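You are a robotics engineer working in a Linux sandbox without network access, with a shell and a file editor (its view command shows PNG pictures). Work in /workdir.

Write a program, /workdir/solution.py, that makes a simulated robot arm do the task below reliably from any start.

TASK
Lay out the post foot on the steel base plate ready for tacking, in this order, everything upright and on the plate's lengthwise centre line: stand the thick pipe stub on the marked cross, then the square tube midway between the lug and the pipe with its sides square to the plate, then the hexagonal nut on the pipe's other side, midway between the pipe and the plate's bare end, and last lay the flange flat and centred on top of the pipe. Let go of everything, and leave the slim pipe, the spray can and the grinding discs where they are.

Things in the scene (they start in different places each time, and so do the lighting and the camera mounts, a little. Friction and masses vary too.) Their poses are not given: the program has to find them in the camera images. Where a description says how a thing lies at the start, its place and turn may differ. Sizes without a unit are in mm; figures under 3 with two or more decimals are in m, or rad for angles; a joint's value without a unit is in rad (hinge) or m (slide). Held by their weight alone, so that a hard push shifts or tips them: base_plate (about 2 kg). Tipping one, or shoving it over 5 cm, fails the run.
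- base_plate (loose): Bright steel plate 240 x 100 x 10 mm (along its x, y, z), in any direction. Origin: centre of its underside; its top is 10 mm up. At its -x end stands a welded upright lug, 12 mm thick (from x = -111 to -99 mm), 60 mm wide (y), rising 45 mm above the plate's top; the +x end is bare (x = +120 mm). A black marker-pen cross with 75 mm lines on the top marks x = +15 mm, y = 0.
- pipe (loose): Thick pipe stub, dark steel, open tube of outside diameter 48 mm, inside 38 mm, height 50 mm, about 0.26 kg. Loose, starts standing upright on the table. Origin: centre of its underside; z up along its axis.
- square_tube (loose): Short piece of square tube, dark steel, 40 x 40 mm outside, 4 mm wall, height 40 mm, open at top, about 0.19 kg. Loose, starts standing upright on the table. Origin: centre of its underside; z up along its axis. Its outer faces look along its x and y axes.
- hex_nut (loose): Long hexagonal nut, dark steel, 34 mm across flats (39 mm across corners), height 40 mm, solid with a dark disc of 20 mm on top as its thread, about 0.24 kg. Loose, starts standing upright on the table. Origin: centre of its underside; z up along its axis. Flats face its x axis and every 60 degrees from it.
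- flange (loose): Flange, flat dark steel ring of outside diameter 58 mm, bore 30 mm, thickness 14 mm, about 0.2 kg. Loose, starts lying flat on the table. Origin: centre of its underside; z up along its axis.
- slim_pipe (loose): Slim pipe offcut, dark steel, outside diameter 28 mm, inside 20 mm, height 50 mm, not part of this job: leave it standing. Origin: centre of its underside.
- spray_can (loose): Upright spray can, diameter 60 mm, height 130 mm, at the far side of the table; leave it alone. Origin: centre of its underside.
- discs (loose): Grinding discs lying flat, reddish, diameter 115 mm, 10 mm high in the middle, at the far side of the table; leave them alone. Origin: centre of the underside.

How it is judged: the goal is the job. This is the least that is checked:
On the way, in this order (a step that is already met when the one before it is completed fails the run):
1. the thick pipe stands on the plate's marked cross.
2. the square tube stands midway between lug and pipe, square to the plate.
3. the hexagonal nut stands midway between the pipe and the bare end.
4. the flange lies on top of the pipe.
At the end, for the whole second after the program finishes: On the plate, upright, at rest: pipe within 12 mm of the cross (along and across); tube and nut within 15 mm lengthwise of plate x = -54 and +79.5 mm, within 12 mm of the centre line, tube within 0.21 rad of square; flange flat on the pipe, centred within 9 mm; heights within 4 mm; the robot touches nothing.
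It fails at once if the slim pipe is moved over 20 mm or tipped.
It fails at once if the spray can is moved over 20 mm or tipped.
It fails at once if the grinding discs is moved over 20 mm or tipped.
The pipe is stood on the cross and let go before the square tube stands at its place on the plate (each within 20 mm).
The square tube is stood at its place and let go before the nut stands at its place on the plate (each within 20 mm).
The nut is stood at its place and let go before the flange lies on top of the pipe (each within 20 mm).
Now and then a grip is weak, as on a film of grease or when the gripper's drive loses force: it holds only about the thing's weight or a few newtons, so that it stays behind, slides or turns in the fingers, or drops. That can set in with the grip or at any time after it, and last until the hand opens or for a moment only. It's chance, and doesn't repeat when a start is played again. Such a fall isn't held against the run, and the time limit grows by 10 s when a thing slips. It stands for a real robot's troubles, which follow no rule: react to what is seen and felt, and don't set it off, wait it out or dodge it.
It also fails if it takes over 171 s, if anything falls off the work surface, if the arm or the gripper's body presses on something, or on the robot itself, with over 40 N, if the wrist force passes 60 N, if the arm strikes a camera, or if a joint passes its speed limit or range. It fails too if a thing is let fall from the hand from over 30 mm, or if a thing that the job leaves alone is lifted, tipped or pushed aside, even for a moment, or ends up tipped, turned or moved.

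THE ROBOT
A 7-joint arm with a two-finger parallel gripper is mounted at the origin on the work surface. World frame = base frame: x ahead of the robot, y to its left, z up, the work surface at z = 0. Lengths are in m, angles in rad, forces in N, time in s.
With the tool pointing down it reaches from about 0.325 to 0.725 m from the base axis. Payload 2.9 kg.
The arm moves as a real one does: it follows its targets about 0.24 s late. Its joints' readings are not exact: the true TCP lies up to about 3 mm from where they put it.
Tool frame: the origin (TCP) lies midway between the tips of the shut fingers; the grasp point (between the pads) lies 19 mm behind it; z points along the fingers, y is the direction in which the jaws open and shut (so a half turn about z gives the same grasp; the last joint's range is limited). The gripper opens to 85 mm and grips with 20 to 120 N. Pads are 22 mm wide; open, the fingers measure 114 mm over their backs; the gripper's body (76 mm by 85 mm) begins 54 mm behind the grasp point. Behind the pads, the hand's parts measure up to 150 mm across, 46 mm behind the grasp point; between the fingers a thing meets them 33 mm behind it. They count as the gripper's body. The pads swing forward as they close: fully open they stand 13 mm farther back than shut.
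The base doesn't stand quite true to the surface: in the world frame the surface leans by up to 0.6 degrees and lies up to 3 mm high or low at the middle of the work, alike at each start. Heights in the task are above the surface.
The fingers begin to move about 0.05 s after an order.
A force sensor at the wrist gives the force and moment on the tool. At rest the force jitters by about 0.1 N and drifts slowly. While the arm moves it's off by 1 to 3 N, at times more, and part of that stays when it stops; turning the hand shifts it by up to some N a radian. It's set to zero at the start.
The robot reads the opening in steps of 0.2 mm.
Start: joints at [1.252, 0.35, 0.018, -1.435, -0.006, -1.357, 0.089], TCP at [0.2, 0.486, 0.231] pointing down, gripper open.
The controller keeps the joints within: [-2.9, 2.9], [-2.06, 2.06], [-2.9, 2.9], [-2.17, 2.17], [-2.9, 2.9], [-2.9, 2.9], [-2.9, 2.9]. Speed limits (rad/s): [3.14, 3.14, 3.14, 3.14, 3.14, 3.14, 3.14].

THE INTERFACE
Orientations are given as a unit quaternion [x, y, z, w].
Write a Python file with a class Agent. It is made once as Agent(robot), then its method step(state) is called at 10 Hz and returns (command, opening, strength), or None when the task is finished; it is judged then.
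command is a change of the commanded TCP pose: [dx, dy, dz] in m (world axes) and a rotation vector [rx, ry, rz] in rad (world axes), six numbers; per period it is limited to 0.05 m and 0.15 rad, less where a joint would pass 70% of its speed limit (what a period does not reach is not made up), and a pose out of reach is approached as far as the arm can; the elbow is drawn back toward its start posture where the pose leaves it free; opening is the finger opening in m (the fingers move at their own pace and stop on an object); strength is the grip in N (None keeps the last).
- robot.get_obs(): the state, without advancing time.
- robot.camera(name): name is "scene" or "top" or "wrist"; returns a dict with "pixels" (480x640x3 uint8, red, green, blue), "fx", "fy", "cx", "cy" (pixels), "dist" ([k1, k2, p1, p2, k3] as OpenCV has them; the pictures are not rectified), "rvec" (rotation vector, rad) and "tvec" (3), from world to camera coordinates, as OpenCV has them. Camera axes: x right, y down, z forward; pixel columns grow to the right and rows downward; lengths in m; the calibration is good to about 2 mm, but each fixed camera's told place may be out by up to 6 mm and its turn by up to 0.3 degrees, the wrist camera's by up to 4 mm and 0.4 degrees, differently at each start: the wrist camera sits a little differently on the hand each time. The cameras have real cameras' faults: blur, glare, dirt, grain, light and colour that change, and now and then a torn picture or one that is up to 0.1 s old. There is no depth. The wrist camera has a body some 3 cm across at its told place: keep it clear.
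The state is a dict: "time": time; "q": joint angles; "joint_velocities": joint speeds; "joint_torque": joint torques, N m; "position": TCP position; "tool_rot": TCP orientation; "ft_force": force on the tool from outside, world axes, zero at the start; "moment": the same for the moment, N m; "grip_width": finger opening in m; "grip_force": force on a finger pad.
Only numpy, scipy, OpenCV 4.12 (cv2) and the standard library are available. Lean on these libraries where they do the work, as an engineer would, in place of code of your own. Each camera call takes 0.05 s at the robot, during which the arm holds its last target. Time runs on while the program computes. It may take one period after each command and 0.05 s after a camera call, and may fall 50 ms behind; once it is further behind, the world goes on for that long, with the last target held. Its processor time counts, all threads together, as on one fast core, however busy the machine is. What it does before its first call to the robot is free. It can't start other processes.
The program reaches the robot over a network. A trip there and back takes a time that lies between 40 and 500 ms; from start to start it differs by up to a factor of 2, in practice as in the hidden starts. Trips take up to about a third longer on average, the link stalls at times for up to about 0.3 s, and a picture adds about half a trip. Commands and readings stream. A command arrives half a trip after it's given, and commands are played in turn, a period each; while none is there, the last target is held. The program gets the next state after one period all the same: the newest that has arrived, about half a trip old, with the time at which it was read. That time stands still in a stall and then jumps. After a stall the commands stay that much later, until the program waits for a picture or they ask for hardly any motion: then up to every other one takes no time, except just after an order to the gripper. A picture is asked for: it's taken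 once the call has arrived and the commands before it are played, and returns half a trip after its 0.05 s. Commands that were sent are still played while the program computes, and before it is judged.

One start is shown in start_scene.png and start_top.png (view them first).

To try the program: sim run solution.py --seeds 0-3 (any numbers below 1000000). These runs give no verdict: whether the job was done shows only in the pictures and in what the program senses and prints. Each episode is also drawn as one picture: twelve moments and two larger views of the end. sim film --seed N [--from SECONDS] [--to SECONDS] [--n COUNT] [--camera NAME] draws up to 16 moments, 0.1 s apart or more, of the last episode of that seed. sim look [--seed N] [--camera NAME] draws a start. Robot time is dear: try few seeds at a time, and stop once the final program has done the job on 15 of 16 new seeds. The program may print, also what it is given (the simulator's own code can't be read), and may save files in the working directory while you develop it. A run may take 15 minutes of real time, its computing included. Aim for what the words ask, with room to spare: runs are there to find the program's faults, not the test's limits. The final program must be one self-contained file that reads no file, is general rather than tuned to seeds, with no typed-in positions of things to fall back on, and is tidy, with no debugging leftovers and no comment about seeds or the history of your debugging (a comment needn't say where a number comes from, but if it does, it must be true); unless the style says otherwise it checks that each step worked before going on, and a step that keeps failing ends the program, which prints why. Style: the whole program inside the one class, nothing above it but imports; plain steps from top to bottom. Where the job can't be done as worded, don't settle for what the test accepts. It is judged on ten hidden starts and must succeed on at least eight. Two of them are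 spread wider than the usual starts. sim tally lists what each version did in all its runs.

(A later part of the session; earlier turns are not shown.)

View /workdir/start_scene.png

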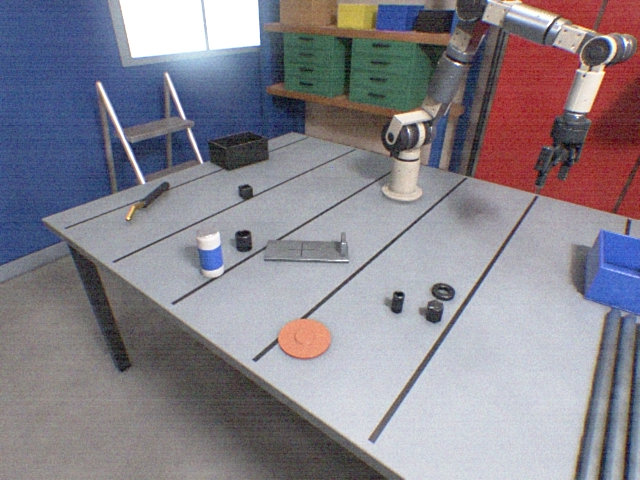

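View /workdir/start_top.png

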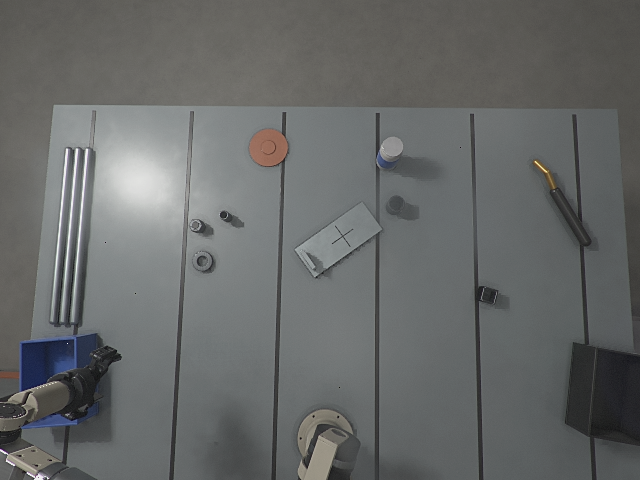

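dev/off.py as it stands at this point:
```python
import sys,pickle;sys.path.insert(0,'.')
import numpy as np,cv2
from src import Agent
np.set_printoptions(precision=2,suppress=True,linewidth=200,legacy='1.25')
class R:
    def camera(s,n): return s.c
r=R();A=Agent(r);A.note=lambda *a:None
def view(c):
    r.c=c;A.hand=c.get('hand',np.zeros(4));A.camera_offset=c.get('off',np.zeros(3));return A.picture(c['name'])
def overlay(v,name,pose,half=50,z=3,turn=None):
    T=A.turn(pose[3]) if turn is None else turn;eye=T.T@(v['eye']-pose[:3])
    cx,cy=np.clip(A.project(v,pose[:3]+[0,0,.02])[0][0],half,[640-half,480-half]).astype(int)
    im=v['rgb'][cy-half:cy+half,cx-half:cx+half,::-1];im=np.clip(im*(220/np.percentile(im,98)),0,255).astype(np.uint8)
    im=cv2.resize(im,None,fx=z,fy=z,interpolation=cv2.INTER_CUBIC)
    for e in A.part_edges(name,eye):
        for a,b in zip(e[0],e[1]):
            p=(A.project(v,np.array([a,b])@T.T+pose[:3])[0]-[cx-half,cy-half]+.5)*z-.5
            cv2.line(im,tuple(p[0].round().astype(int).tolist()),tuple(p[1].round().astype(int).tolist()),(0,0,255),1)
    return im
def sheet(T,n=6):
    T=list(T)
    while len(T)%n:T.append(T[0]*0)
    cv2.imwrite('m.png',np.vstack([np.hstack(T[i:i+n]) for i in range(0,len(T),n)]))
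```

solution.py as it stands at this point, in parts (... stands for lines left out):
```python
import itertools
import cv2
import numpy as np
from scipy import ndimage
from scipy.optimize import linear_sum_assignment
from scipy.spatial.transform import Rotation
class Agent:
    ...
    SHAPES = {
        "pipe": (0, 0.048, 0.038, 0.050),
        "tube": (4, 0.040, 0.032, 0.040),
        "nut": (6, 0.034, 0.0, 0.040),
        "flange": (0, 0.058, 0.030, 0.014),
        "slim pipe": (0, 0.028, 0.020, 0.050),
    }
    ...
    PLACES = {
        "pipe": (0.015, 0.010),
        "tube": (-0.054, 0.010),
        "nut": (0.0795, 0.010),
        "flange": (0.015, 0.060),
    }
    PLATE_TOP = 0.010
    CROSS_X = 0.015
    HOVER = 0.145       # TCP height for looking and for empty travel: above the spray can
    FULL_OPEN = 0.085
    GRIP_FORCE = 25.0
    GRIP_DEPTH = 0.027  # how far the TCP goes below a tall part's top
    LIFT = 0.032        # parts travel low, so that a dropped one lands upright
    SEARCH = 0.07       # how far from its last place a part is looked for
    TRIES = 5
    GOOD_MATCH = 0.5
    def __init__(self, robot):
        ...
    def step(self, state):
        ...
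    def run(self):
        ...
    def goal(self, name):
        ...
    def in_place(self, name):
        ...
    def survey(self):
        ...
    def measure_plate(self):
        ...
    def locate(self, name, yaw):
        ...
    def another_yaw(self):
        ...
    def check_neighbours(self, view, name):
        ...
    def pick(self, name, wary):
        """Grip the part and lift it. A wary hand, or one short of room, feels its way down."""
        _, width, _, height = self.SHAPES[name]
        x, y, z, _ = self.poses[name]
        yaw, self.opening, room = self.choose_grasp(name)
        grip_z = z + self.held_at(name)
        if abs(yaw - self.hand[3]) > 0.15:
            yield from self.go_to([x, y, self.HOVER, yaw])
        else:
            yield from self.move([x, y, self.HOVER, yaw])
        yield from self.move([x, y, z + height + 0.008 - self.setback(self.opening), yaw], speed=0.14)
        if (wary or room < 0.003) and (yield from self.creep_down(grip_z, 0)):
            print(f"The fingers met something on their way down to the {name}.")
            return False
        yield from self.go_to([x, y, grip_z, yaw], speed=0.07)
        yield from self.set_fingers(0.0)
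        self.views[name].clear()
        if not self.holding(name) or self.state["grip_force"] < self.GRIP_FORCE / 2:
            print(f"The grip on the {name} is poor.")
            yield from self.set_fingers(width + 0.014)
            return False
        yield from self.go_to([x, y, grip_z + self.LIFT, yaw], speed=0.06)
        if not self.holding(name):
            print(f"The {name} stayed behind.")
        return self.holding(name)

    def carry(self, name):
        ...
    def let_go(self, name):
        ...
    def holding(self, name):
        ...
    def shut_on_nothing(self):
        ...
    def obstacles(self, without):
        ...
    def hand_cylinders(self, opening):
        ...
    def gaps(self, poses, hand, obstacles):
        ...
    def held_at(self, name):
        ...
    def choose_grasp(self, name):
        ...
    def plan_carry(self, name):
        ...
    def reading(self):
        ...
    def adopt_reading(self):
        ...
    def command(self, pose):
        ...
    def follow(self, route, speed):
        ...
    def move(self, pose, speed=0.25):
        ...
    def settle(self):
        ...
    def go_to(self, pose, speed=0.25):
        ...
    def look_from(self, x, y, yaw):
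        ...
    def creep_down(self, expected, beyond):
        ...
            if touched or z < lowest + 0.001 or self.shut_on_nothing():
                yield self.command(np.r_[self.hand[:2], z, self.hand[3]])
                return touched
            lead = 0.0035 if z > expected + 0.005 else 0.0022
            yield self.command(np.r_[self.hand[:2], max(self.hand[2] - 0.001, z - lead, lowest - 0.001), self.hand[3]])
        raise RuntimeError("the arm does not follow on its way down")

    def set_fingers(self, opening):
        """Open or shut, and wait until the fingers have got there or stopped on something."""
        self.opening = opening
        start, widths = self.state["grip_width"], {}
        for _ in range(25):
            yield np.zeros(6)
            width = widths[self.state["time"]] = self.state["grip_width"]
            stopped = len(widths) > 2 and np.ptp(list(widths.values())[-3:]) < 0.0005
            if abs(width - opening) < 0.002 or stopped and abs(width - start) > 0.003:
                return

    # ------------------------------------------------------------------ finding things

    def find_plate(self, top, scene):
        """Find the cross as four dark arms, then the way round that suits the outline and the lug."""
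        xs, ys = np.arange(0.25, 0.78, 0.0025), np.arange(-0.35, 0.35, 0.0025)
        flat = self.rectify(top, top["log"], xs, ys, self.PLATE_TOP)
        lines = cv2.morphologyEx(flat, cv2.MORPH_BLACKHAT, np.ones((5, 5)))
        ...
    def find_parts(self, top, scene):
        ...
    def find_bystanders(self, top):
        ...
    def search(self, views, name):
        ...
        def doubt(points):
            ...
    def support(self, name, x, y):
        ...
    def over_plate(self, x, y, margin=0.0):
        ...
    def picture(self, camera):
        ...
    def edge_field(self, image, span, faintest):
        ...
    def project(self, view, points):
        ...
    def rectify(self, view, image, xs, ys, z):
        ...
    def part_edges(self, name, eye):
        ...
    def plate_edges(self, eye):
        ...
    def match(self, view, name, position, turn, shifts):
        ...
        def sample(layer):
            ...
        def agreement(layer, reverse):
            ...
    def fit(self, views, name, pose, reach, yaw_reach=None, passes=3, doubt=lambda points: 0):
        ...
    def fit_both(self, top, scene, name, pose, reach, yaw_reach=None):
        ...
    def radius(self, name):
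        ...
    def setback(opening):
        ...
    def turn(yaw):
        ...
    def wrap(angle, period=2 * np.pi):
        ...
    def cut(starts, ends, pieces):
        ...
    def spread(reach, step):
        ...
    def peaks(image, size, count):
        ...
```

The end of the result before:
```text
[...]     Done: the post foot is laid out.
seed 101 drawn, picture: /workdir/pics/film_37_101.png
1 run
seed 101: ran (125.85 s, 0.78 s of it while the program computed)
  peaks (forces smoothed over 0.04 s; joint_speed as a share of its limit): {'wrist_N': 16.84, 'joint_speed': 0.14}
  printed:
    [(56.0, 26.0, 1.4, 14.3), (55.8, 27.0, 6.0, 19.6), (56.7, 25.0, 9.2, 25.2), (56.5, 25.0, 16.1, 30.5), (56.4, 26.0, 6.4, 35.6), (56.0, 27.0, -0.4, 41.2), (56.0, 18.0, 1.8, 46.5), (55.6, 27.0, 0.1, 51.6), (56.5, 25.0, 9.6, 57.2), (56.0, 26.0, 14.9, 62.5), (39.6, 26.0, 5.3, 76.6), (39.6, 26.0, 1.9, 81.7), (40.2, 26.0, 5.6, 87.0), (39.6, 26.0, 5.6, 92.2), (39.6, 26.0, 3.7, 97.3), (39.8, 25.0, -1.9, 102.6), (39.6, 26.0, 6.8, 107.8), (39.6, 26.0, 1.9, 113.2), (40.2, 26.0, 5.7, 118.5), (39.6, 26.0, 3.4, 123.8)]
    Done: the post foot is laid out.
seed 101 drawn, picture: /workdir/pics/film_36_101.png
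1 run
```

```bash
cd /workdir; python3 - <<'E'
s=open('dev/src.py').read()
def rep(a,b):
    global s
    assert s.count(a)==1,(a,s.count(a)); s=s.replace(a,b)
rep("        yield from self.set_fingers(0.0)\n","        firm = yield from self.shut_fingers(width)\n")
rep('if not self.holding(name) or self.state["grip_force"] < self.GRIP_FORCE / 2:','if not (firm and self.holding(name)):')
i=s.index('    def set_fingers');j=s.index('    # ------------------------------------------------------------------ finding')
s=s[:i]+'''    def shut_fingers(self, width):
        """Close in small steps, since snapping shut on steel jolts the wrist. True if the grip is firm."""
        for self.opening in width + np.arange(0.007, -0.005, -0.0015):
            yield np.zeros(6)
        self.opening = 0.0
        for _ in range(9):
            yield np.zeros(6)
            if self.state["grip_force"] > 0.75 * self.GRIP_FORCE:
                return True
        return False

    def open_fingers(self, opening):
        self.opening = opening
        for _ in range(25):
            yield np.zeros(6)
            if self.state["grip_width"] > opening - 0.002:
                return
        raise RuntimeError("the fingers do not open")

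'''+s[j:]
s=s.replace("self.set_fingers(","self.open_fingers(")
rep('''        for self.opening in width + np.arange(0.007, -0.005, -0.0015):
''','''        for play in np.arange(0.007, -0.005, -0.0015):
            self.opening = width + play
''')
open('dev/src.py','w').write(s)
open('solution.py','w').write(''.join(l for l in s.splitlines(True) if 'self.note(' not in l))
E
sed -n 300,415p solution.py; sim run solution.py --seeds 200-207 | tee dev/final2.txt
```

```text
            along = np.cumsum(steps)
            margin = 0.011 + 0.08 * np.minimum(along, along[-1] - along).clip(max=0.15)
            gaps, clear_at = self.gaps(np.c_[xy, 0 * u, yaws], hand, obstacles)
            z = np.where(gaps < margin[:, None, None], clear_at + 0.02, 0).max(axis=(1, 2)).clip(lowest)
            z = np.max(z - 1.5 * (np.abs(along - along[:, None]) - 0.005).clip(0), axis=1)
            overreach = (np.abs(np.hypot(*xy.T) - 0.535) - 0.165).clip(0)
            overhead = gaps[:, -1].min(axis=1) < margin  # where the part could fall on something
            cost = steps @ (1 + 40 * (z - lowest) + 200 * overreach + 15 * overhead) + 6 * z.max()
            options.append((cost, np.c_[xy, z, yaws]))
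        route = min(options, key=lambda option: option[0])[1]
        return np.vstack([route, goal])

    # ------------------------------------------------------------------ motion

    def reading(self):
        x_axis = Rotation.from_quat(self.state["tool_rot"]).apply([1, 0, 0])
        x, y, z = self.state["position"]
        outward = np.arctan2(y, x)
        return np.array([x, y, z, outward + self.wrap(np.arctan2(x_axis[1], x_axis[0]) - outward)])

    def adopt_reading(self):
        """Take the resting arm's reading as the commanded pose."""
        self.hand = self.reading()
        self.attitude = Rotation.from_quat(self.state["tool_rot"])

    def command(self, pose):
        attitude = Rotation.from_euler("xz", [np.pi, pose[3]])
        change = np.r_[pose[:3] - self.hand[:3], (attitude * self.attitude.inv()).as_rotvec()]
        self.hand, self.attitude = np.array(pose), attitude
        return change

    def follow(self, route, speed):
        """Go through the poses of a route, starting and stopping smoothly."""
        route = np.vstack([self.hand, route])
        legs = np.diff(route, axis=0)
        seconds = np.maximum(np.linalg.norm(legs[:, :3], axis=1) / speed, np.abs(legs[:, 3]) / 0.9)
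        clock = np.r_[0, np.cumsum(seconds + 1e-9)]
        pace = np.convolve(np.ones(int(clock[-1] * 10) + 1), np.ones(5 if clock[-1] > 0.3 else 2))
        for t in np.cumsum(pace) / pace.sum() * clock[-1]:
            yield self.command(np.array([np.interp(t, clock, column) for column in route.T]))

    def move(self, pose, speed=0.25):
        yield from self.follow([pose], speed)

    def settle(self):
        """Wait for the arm to catch up. If it comes to rest well short, go on from there and return False."""
        trail = {}
        for _ in range(30):
            yield np.zeros(6)
            trail[self.state["time"]] = self.reading()
            error = np.abs(self.reading() - self.hand)
            if np.all(error < [0.0012, 0.0012, 0.001, 0.015]):
                return True
            if len(trail) > 10 and np.ptp(list(trail.values())[-4:], axis=0)[:3].max() < 0.001:
                break
        if np.all(error < [0.006, 0.006, 0.006, 0.03]):
            return True
        self.adopt_reading()
        return False

    def go_to(self, pose, speed=0.25):
        for _ in range(2):
            yield from self.move(pose, speed)
            if (yield from self.settle()):
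                return

    def look_from(self, x, y, yaw):
        """Take the open hand up and over to x, y, and return a wrist picture."""
        if self.hand[2] < self.HOVER - 0.005:
            yield from self.move([*self.hand[:2], self.HOVER, self.hand[3]], speed=0.15)
        self.opening = self.FULL_OPEN
        yield from self.move([x, y, self.HOVER, yaw])
        yield from self.settle()
        view = self.picture("wrist")
        self.state = self.robot.get_obs()
        self.hand[:3] += 0.3 * (self.reading() - self.hand)[:3]  # keeps the summed commands true to the arm
        return view

    def creep_down(self, expected, beyond):
        """Go down until the wrist feels support, at most a little beyond the expected height.
        The command leads the reading by a few mm only, which bounds the force however late that is."""
        yield from self.settle()
        forces = []
        for _ in range(3):
            yield np.zeros(6)
            forces.append(self.state["ft_force"][2])
        lowest = expected - beyond
        for _ in range(250):
            z = self.state["position"][2]
            touched = self.state["ft_force"][2] - np.median(forces) > 3.0
            if touched or z < lowest + 0.001 or self.shut_on_nothing():
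                yield self.command(np.r_[self.hand[:2], z, self.hand[3]])
                return touched
            lead = 0.0035 if z > expected + 0.005 else 0.0022
            yield self.command(np.r_[self.hand[:2], max(self.hand[2] - 0.001, z - lead, lowest - 0.001), self.hand[3]])
        raise RuntimeError("the arm does not follow on its way down")

    def shut_fingers(self, width):
        """Close in small steps, since snapping shut on steel jolts the wrist. True if the grip is firm."""
        for play in np.arange(0.007, -0.005, -0.0015):
            self.opening = width + play
            yield np.zeros(6)
        self.opening = 0.0
        for _ in range(9):
            yield np.zeros(6)
            if self.state["grip_force"] > 0.75 * self.GRIP_FORCE:
                return True
        return False

    def open_fingers(self, opening):
        self.opening = opening
        for _ in range(25):
            yield np.zeros(6)
            if self.state["grip_width"] > opening - 0.002:
                return
        raise RuntimeError("the fingers do not open")
seed 200: ran (93.37 s, 1.83 s of it while the program computed)
  peaks (forces smoothed over 0.04 s; joint_speed as a share of its limit): {'wrist_N': 10.14, 'joint_speed': 0.28}
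  printed:
    The pipe is seen 2.1 mm from its place.
    The tube is seen 2.5 mm from its place.
    The nut is seen 1.6 mm from its place.
    The flange is seen 1.6 mm from its place.
    Done: the post foot is laid out.
seed 201: ran (90.55 s, 1.65 s of it while the program computed)
  peaks (forces smoothed over 0.04 s; joint_speed as a share of its limit): {'wrist_N': 16.46, 'joint_speed': 0.28}
  printed:
    The pipe is seen 3.5 mm from its place.
    The tube is seen 1.0 mm from its place.
    The nut is seen 2.8 mm from its place.
    The flange is seen 1.0 mm from its place.
    Done: the post foot is laid out.
seed 202: ran (97.58 s, 1.59 s of it while the program computed)
  peaks (forces smoothed over 0.04 s; joint_speed as a share of its limit): {'wrist_N': 11.54, 'joint_speed': 0.27}
  printed:
    The pipe is seen 2.2 mm from its place.
    The tube is seen 1.1 mm from its place.
    The nut is seen 3.2 mm from its place.
    The flange is seen 0.7 mm from its place.
    Done: the post foot is laid out.
seed 203: ran (77.93 s, 3.4 s of it while the program computed)
  peaks (forces smoothed over 0.04 s; joint_speed as a share of its limit): {'wrist_N': 14.31, 'joint_speed': 0.29}
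  printed:
    Stopped: the nut cannot be found standing upright
seed 204: ran (100.43 s, 2.03 s of it while the program computed)
  peaks (forces smoothed over 0.04 s; joint_speed as a share of its limit): {'wrist_N': 12.47, 'joint_speed': 0.51}
  printed:
    The pipe is seen 2.7 mm from its place.
    The tube is seen 2.1 mm from its place.
    The nut is seen 1.6 mm from its place.
    The flange is seen 1.6 mm from its place.
    Done: the post foot is laid out.
seed 205: ran (100.91 s, 1.72 s of it while the program computed)
  peaks (forces smoothed over 0.04 s; joint_speed as a share of its limit): {'wrist_N': 8.22, 'joint_speed': 0.27}
  printed:
    The pipe is seen 0.7 mm from its place.
    The tube is seen 1.5 mm from its place.
    The nut is seen 2.0 mm from its place.
    The flange is seen 1.1 mm from its place.
    Done: the post foot is laid out.
seed 206: ran (128.67 s, 2.58 s of it while the program computed)
  peaks (forces smoothed over 0.04 s; joint_speed as a share of its limit): {'wrist_N': 12.0, 'joint_speed': 0.91}
  printed:
    The pipe slipped out on the way.
    The pipe is seen 1.6 mm from its place.
    The tube is seen 2.1 mm from its place.
    The nut is seen 3.2 mm from its place.
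    The flange is seen 1.1 mm from its place.
    Done: the post foot is laid out.
seed 207: ran (106.78 s, 1.86 s of it while the program computed)
  peaks (forces smoothed over 0.04 s; joint_speed as a share of its limit): {'wrist_N': 12.32, 'joint_speed': 0.28}
  printed:
    The pipe is seen 3.0 mm from its place.
    The tube is seen 1.8 mm from its place.
    The nut is seen 2.5 mm from its place.
    The flange is seen 2.5 mm from its place.
    Done: the post foot is laid out.
seed 200 drawn, picture: /workdir/pics/film_45_200.png
seed 201 drawn, picture: /workdir/pics/film_45_201.png
seed 202 drawn, picture: /workdir/pics/film_45_202.png
seed 203 drawn, picture: /workdir/pics/film_45_203.png
seed 204 drawn, picture: /workdir/pics/film_45_204.png
seed 205 drawn, picture: /workdir/pics/film_45_205.png
seed 206 drawn, picture: /workdir/pics/film_45_206.png
seed 207 drawn, picture: /workdir/pics/film_45_207.png
8 run
```

View /workdir/pics/film_45_203.png

View /workdir/pics/film_45_206.png

```bash
cd /workdir; sim film --seed 203 --from 54 --to 69 --n 16 --camera wrist;  sim film --seed 206 --from 15 --to 24 --n 16 --camera wrist
```

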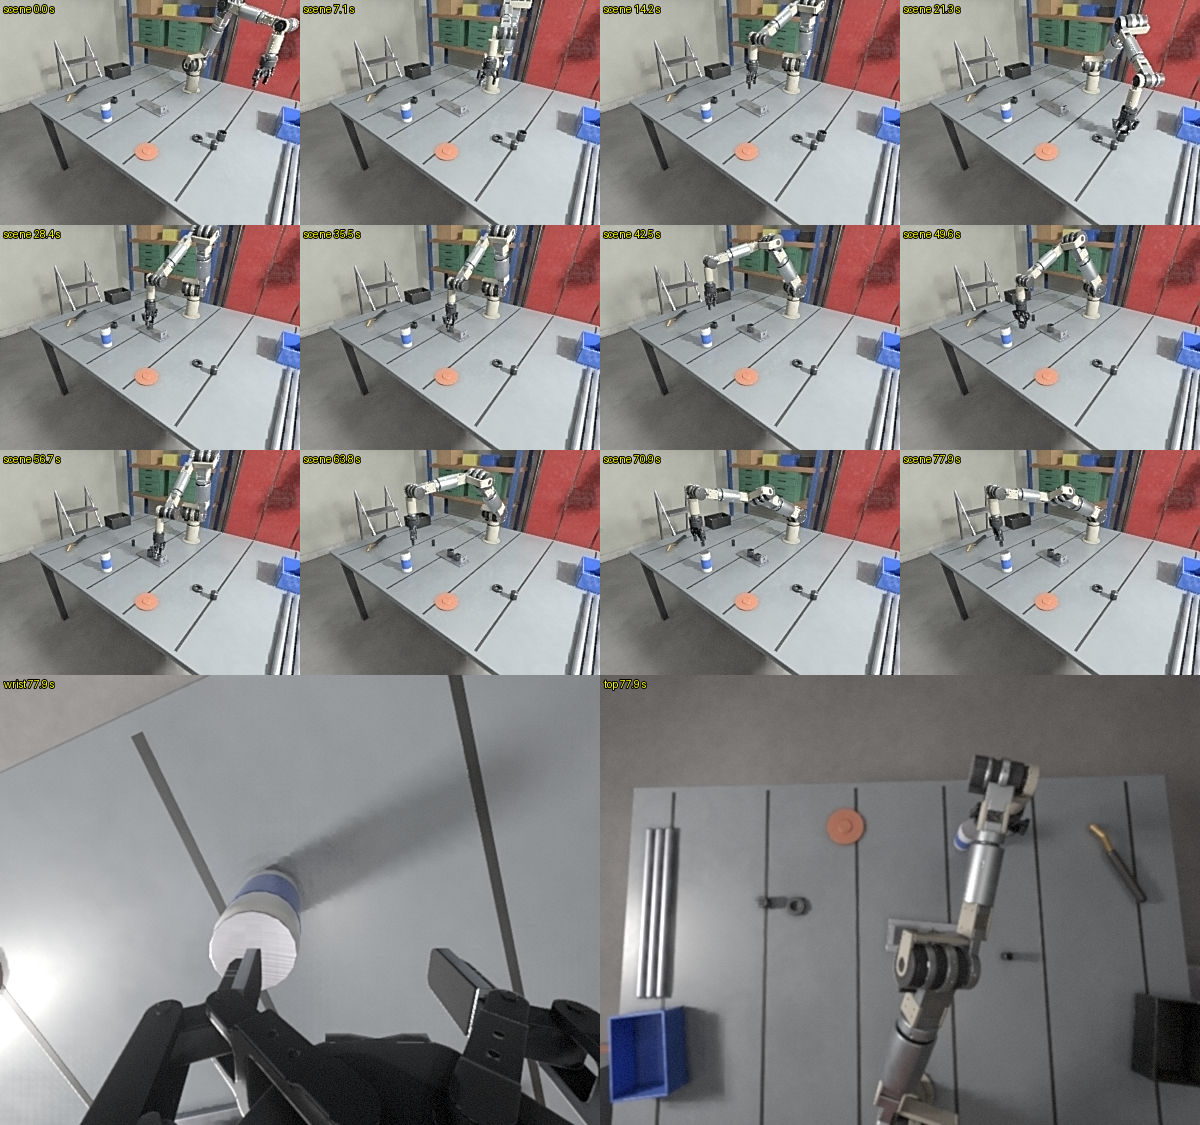

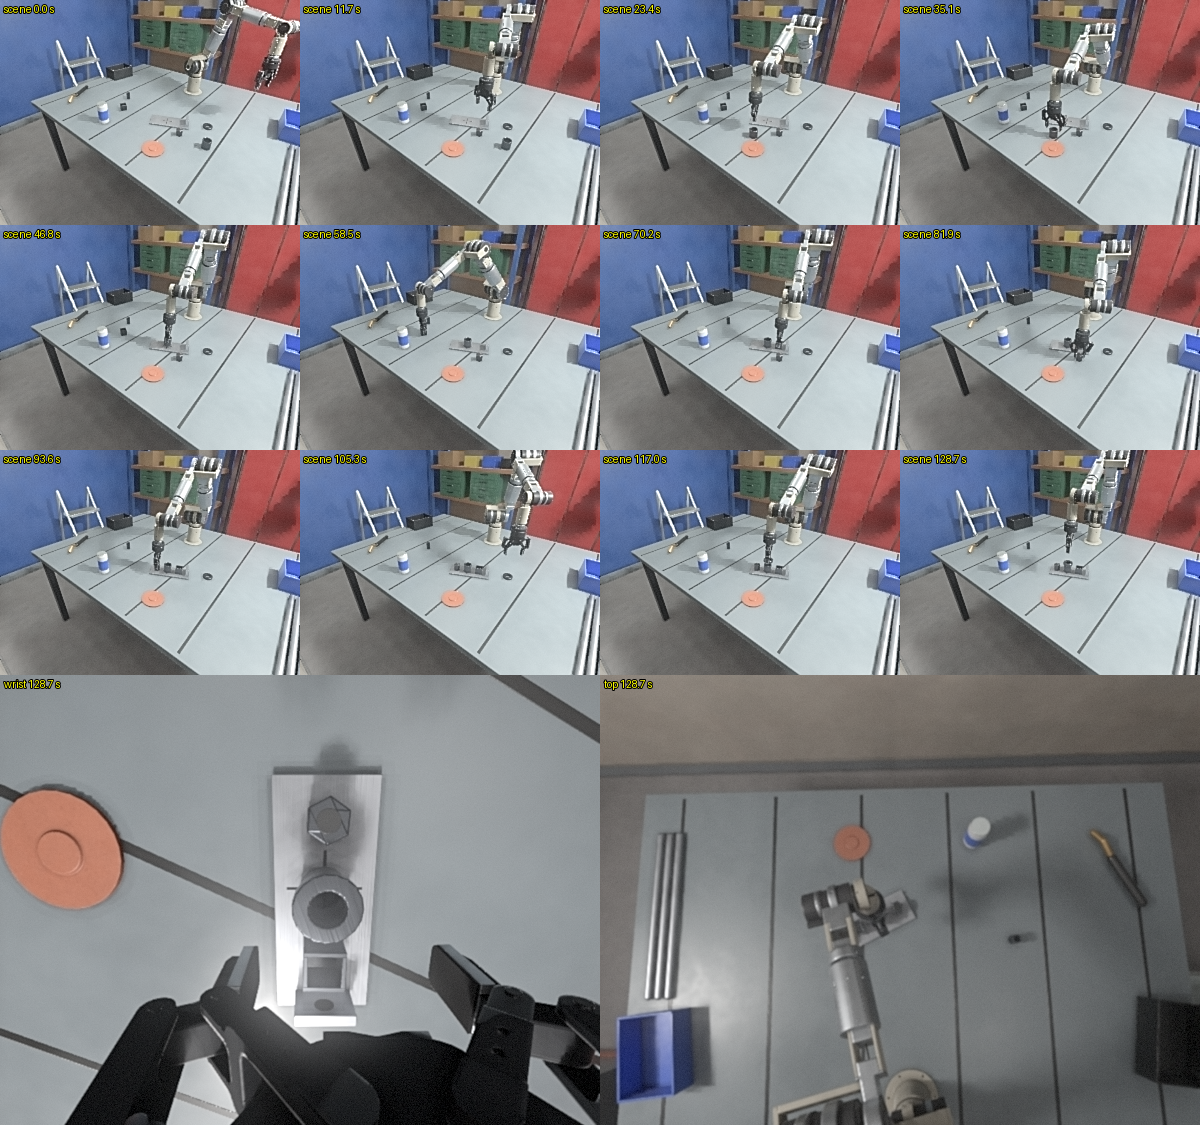

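```text
picture: /workdir/pics/part_1_203.png
picture: /workdir/pics/part_2_206.png
```

View /workdir/pics/part_2_206.png

```bash
cd /workdir; cat > dev/probe3.py <<'E'
import pickle,time
class Agent:
    def __init__(s,r): s.r=r
    def step(s,st):
        p=[dict(s.r.camera(n),name=n) for n in ('top','scene','top','scene')]
        n='/workdir/data/r_%d.pkl'%(time.time_ns()//1000%10**10);pickle.dump(([],p,[]),open(n,'wb'));print(n)
E
sim run dev/probe3.py --seeds 203,300-329 > dev/last.txt; python3 - <<'P'
import re,os
for l in open('/workdir/dev/last.txt'):
    m=re.match(r'seed (\d+):',l)
    if m: seed=m[1]
    m=re.search(r'/workdir/data/r_\d+.pkl',l)
    if m: os.rename(m[0],f'/workdir/data/s{seed}.pkl')
P
cat > dev/t9.py <<'E'
from off import *
import glob,time,src
from multiprocessing import Pool
lsa=src.linear_sum_assignment
def spy(sc,maximize):
    A.sc=sc;return lsa(sc,maximize=maximize)
src.linear_sum_assignment=spy
def one(f):
    log,p,*_=pickle.load(open(f,'rb'));out=[]
    for k in (0,2):
        if p[k]['name']!='top':break
        t=time.time();top,scene=view(p[k]),view(p[k+1]);A.bystanders=A.find_bystanders(top);A.plate,ps=A.find_plate(top,scene);poses,s=A.find_parts(top,scene);t=time.time()-t
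        sc=A.sc;i,j=lsa(sc,maximize=True);tot=sc[i,j].sum();mg=[]
        for a,b in zip(i,j):
            s2=sc.copy();s2[a,b]=-9;x,y=lsa(s2,maximize=True);mg.append(tot-s2[x,y].sum())
        out.append(f'{f[5:-4]} plate {ps:.2f} parts {sc[i,j]} margin {min(mg):.2f} t {t:.2f}')
        if k==0:
            im=np.clip(top['rgb'][...,::-1]*(150/np.median(top['rgb'][130:360,130:530])),0,255).astype(np.uint8).copy()
            for n,q in poses.items():
                u=A.project(top,q[:3]+[0,0,.02])[0][0].astype(int);cv2.circle(im,tuple(u.tolist()),15,(0,0,255));cv2.putText(im,n[0],(int(u[0])+14,int(u[1])-8),0,.5,(0,0,255))
            u=A.project(top,A.plate[:3]+A.turn(A.plate[3])@[-.105,0,.03])[0][0].astype(int);cv2.circle(im,tuple(u.tolist()),3,(255,0,0),-1)
            im=im[130:360,130:520].copy();cv2.putText(im,f[5:-4],(2,14),0,.5,(0,255,255))
    return out,im
F=sorted(glob.glob('data/s[0-9]*.pkl'))
with Pool(4) as pl:R_=pl.map(one,F)
for o,_ in R_:print(' | '.join(o))
sheet([r[1] for r in R_[10:]],5)
E
OMP_NUM_THREADS=1 python3 dev/t9.py
```

View /workdir/m.png

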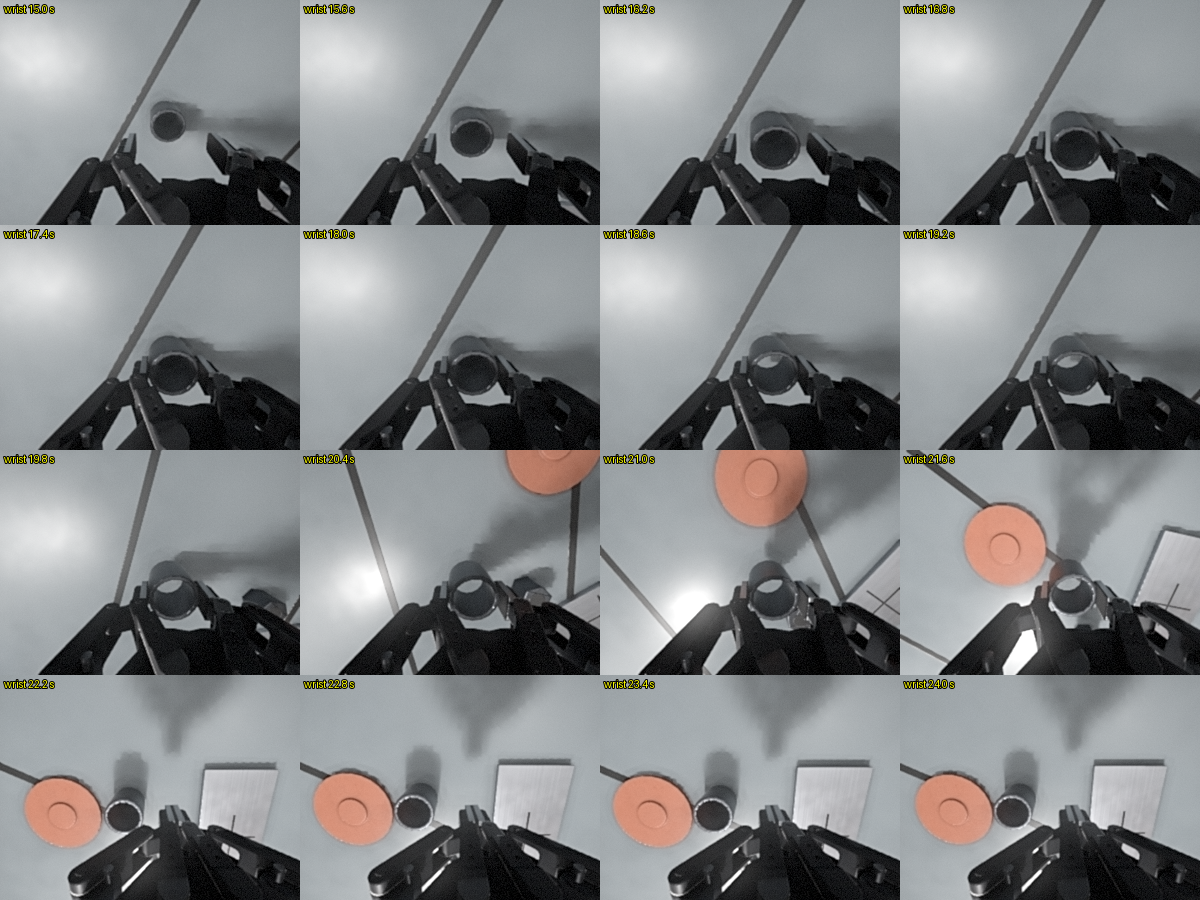

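```text
s02 plate 0.71 parts [0.84 0.56 0.87 0.82 0.76] margin 0.37 t 0.94 | s02 plate 0.73 parts [0.82 0.54 0.86 0.8  0.78] margin 0.36 t 0.89
s03 plate 0.86 parts [0.83 0.75 0.92 0.81 0.83] margin 0.60 t 0.99 | s03 plate 0.86 parts [0.84 0.74 0.91 0.8  0.83] margin 0.58 t 0.94
s04 plate 0.78 parts [0.91 0.65 0.9  0.91 0.97] margin 0.49 t 0.95 | s04 plate 0.78 parts [0.91 0.65 0.9  0.91 0.96] margin 0.51 t 0.92
s05 plate 0.73 parts [0.78 0.67 0.84 0.67 0.91] margin 0.43 t 0.92 | s05 plate 0.75 parts [0.78 0.66 0.85 0.69 0.91] margin 0.42 t 0.91
s06 plate 0.92 parts [0.8  0.57 0.77 0.86 0.92] margin 0.39 t 0.92 | s06 plate 0.92 parts [0.76 0.61 0.78 0.85 0.87] margin 0.44 t 0.85
s07 plate 0.76 parts [0.88 0.84 0.95 0.81 0.94] margin 0.62 t 0.87 | s07 plate 0.77 parts [0.88 0.84 0.95 0.81 0.94] margin 0.62 t 0.95
s08 plate 0.96 parts [0.89 0.74 0.85 0.88 0.81] margin 0.46 t 0.88 | s08 plate 0.97 parts [0.88 0.75 0.86 0.9  0.81] margin 0.47 t 0.92
s09 plate 0.84 parts [0.8  0.65 0.81 0.75 0.85] margin 0.45 t 0.89 | s09 plate 0.83 parts [0.79 0.67 0.85 0.73 0.83] margin 0.45 t 0.83
s10 plate 0.85 parts [0.81 0.75 0.7  0.83 0.81] margin 0.46 t 0.97 | s10 plate 0.84 parts [0.82 0.76 0.71 0.83 0.81] margin 0.47 t 0.85
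s11 plate 0.95 parts [0.9  0.72 0.82 0.85 0.93] margin 0.45 t 0.95 | s11 plate 0.96 parts [0.9  0.71 0.81 0.86 0.93] margin 0.48 t 0.88
s203 plate 0.93 parts [0.86 0.76 0.38 0.67 0.87] margin 0.08 t 0.89 | s203 plate 0.92 parts [0.86 0.75 0.38 0.67 0.87] margin 0.08 t 0.89
s300 plate 0.95 parts [0.81 0.77 0.83 0.83 0.99] margin 0.55 t 0.91 | s300 plate 0.95 parts [0.81 0.76 0.84 0.84 0.99] margin 0.54 t 0.82
s301 plate 0.64 parts [0.78 0.77 0.77 0.53 0.81] margin 0.30 t 0.90 | s301 plate 0.60 parts [0.73 0.76 0.2  0.56 0.82] margin 0.07 t 0.89
s302 plate 0.69 parts [0.84 0.52 0.93 0.66 0.85] margin 0.31 t 0.92 | s302 plate 0.70 parts [0.83 0.52 0.94 0.65 0.84] margin 0.36 t 0.88
s303 plate 0.71 parts [0.71 0.68 0.58 0.88 0.93] margin 0.24 t 0.91 | s303 plate 0.71 parts [0.71 0.68 0.58 0.89 0.94] margin 0.26 t 0.83
s304 plate 0.90 parts [0.9  0.68 0.61 0.8  0.88] margin 0.32 t 0.87 | s304 plate 0.90 parts [0.9  0.69 0.66 0.79 0.89] margin 0.32 t 0.86
s305 plate 0.83 parts [0.84 0.69 0.88 0.8  0.9 ] margin 0.48 t 0.89 | s305 plate 0.84 parts [0.84 0.69 0.88 0.79 0.92] margin 0.48 t 0.83
s306 plate 0.84 parts [0.86 0.67 0.86 0.73 0.86] margin 0.47 t 0.90 | s306 plate 0.85 parts [0.86 0.65 0.86 0.73 0.86] margin 0.45 t 0.87
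s307 plate 0.88 parts [0.89 0.65 0.82 0.7  0.86] margin 0.43 t 0.95 | s307 plate 0.88 parts [0.88 0.66 0.82 0.72 0.86] margin 0.45 t 0.86
s308 plate 0.83 parts [0.81 0.59 0.9  0.85 0.9 ] margin 0.33 t 0.88 | s308 plate 0.83 parts [0.81 0.58 0.89 0.85 0.9 ] margin 0.32 t 0.92
s309 plate 0.71 parts [0.91 0.78 0.81 0.82 0.88] margin 0.50 t 0.83 | s309 plate 0.70 parts [0.91 0.78 0.81 0.82 0.88] margin 0.51 t 0.85
s310 plate 0.84 parts [0.78 0.69 0.82 0.71 0.84] margin 0.45 t 0.94 | s310 plate 0.85 parts [0.77 0.68 0.83 0.69 0.83] margin 0.45 t 0.85
s311 plate 0.87 parts [0.87 0.73 0.73 0.85 0.82] margin 0.33 t 0.84 | s311 plate 0.87 parts [0.87 0.74 0.73 0.84 0.82] margin 0.32 t 0.76
s312 plate 0.86 parts [0.92 0.69 0.93 0.85 0.9 ] margin 0.55 t 0.75 | s312 plate 0.86 parts [0.92 0.69 0.93 0.86 0.91] margin 0.57 t 0.70
s313 plate 0.85 parts [0.89 0.72 0.79 0.81 0.96] margin 0.54 t 0.75 | s313 plate 0.85 parts [0.89 0.72 0.79 0.82 0.95] margin 0.54 t 0.70
s314 plate 0.86 parts [0.84 0.71 0.61 0.65 0.84] margin 0.29 t 0.95 | s314 plate 0.87 parts [0.84 0.71 0.62 0.65 0.84] margin 0.29 t 0.84
s315 plate 0.84 parts [0.81 0.63 0.88 0.87 0.97] margin 0.37 t 0.86 | s315 plate 0.84 parts [0.82 0.63 0.88 0.87 0.97] margin 0.38 t 0.85
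s316 plate 0.68 parts [0.98 0.71 0.65 0.96 0.97] margin 0.46 t 0.94 | s316 plate 0.68 parts [0.96 0.72 0.65 0.96 0.96] margin 0.44 t 0.87
s317 plate 0.71 parts [0.89 0.63 0.77 0.93 0.92] margin 0.39 t 0.92 | s317 plate 0.70 parts [0.88 0.64 0.76 0.93 0.93] margin 0.42 t 0.82
s318 plate 0.75 parts [0.87 0.72 0.91 0.76 0.88] margin 0.60 t 0.84 | s318 plate 0.75 parts [0.87 0.72 0.91 0.76 0.89] margin 0.59 t 0.88
s319 plate 0.63 parts [0.85 0.69 0.82 0.79 0.87] margin 0.54 t 0.89 | s319 plate 0.63 parts [0.85 0.69 0.83 0.79 0.88] margin 0.56 t 0.76
s320 plate 0.75 parts [0.74 0.54 0.81 0.79 0.86] margin 0.40 t 0.86 | s320 plate 0.75 parts [0.76 0.55 0.8  0.79 0.86] margin 0.41 t 0.85
s321 plate 0.73 parts [0.95 0.84 0.81 0.7  0.92] margin 0.43 t 0.85 | s321 plate 0.73 parts [0.95 0.84 0.83 0.7  0.92] margin 0.43 t 0.86
s322 plate 0.86 parts [0.91 0.8  0.71 0.65 0.95] margin 0.40 t 0.88 | s322 plate 0.85 parts [0.92 0.81 0.68 0.65 0.95] margin 0.38 t 0.84
s323 plate 0.76 parts [0.9  0.76 0.58 0.81 0.94] margin 0.29 t 0.88 | s323 plate 0.76 parts [0.9  0.76 0.58 0.81 0.94] margin 0.29 t 0.81
s324 plate 0.89 parts [0.81 0.67 0.83 0.89 0.95] margin 0.42 t 0.84 | s324 plate 0.89 parts [0.81 0.67 0.83 0.88 0.95] margin 0.43 t 0.86
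s325 plate 0.85 parts [0.9  0.76 0.7  0.83 0.9 ] margin 0.37 t 0.92 | s325 plate 0.85 parts [0.91 0.76 0.7  0.83 0.9 ] margin 0.36 t 0.86
s326 plate 0.83 parts [0.76 0.76 0.73 0.78 0.91] margin 0.58 t 0.84 | s326 plate 0.83 parts [0.76 0.76 0.73 0.78 0.91] margin 0.55 t 0.86
s327 plate 0.76 parts [0.81 0.73 0.86 0.82 0.96] margin 0.58 t 0.90 | s327 plate 0.77 parts [0.82 0.73 0.85 0.84 0.97] margin 0.58 t 0.89
s328 plate 0.62 parts [0.94 0.81 0.86 0.83 0.93] margin 0.59 t 0.83 | s328 plate 0.62 parts [0.95 0.81 0.86 0.83 0.93] margin 0.59 t 0.80
s329 plate 0.89 parts [0.74 0.75 0.7  0.82 0.8 ] margin 0.49 t 0.80 | s329 plate 0.89 parts [0.74 0.73 0.7  0.82 0.79] margin 0.51 t 0.78
```

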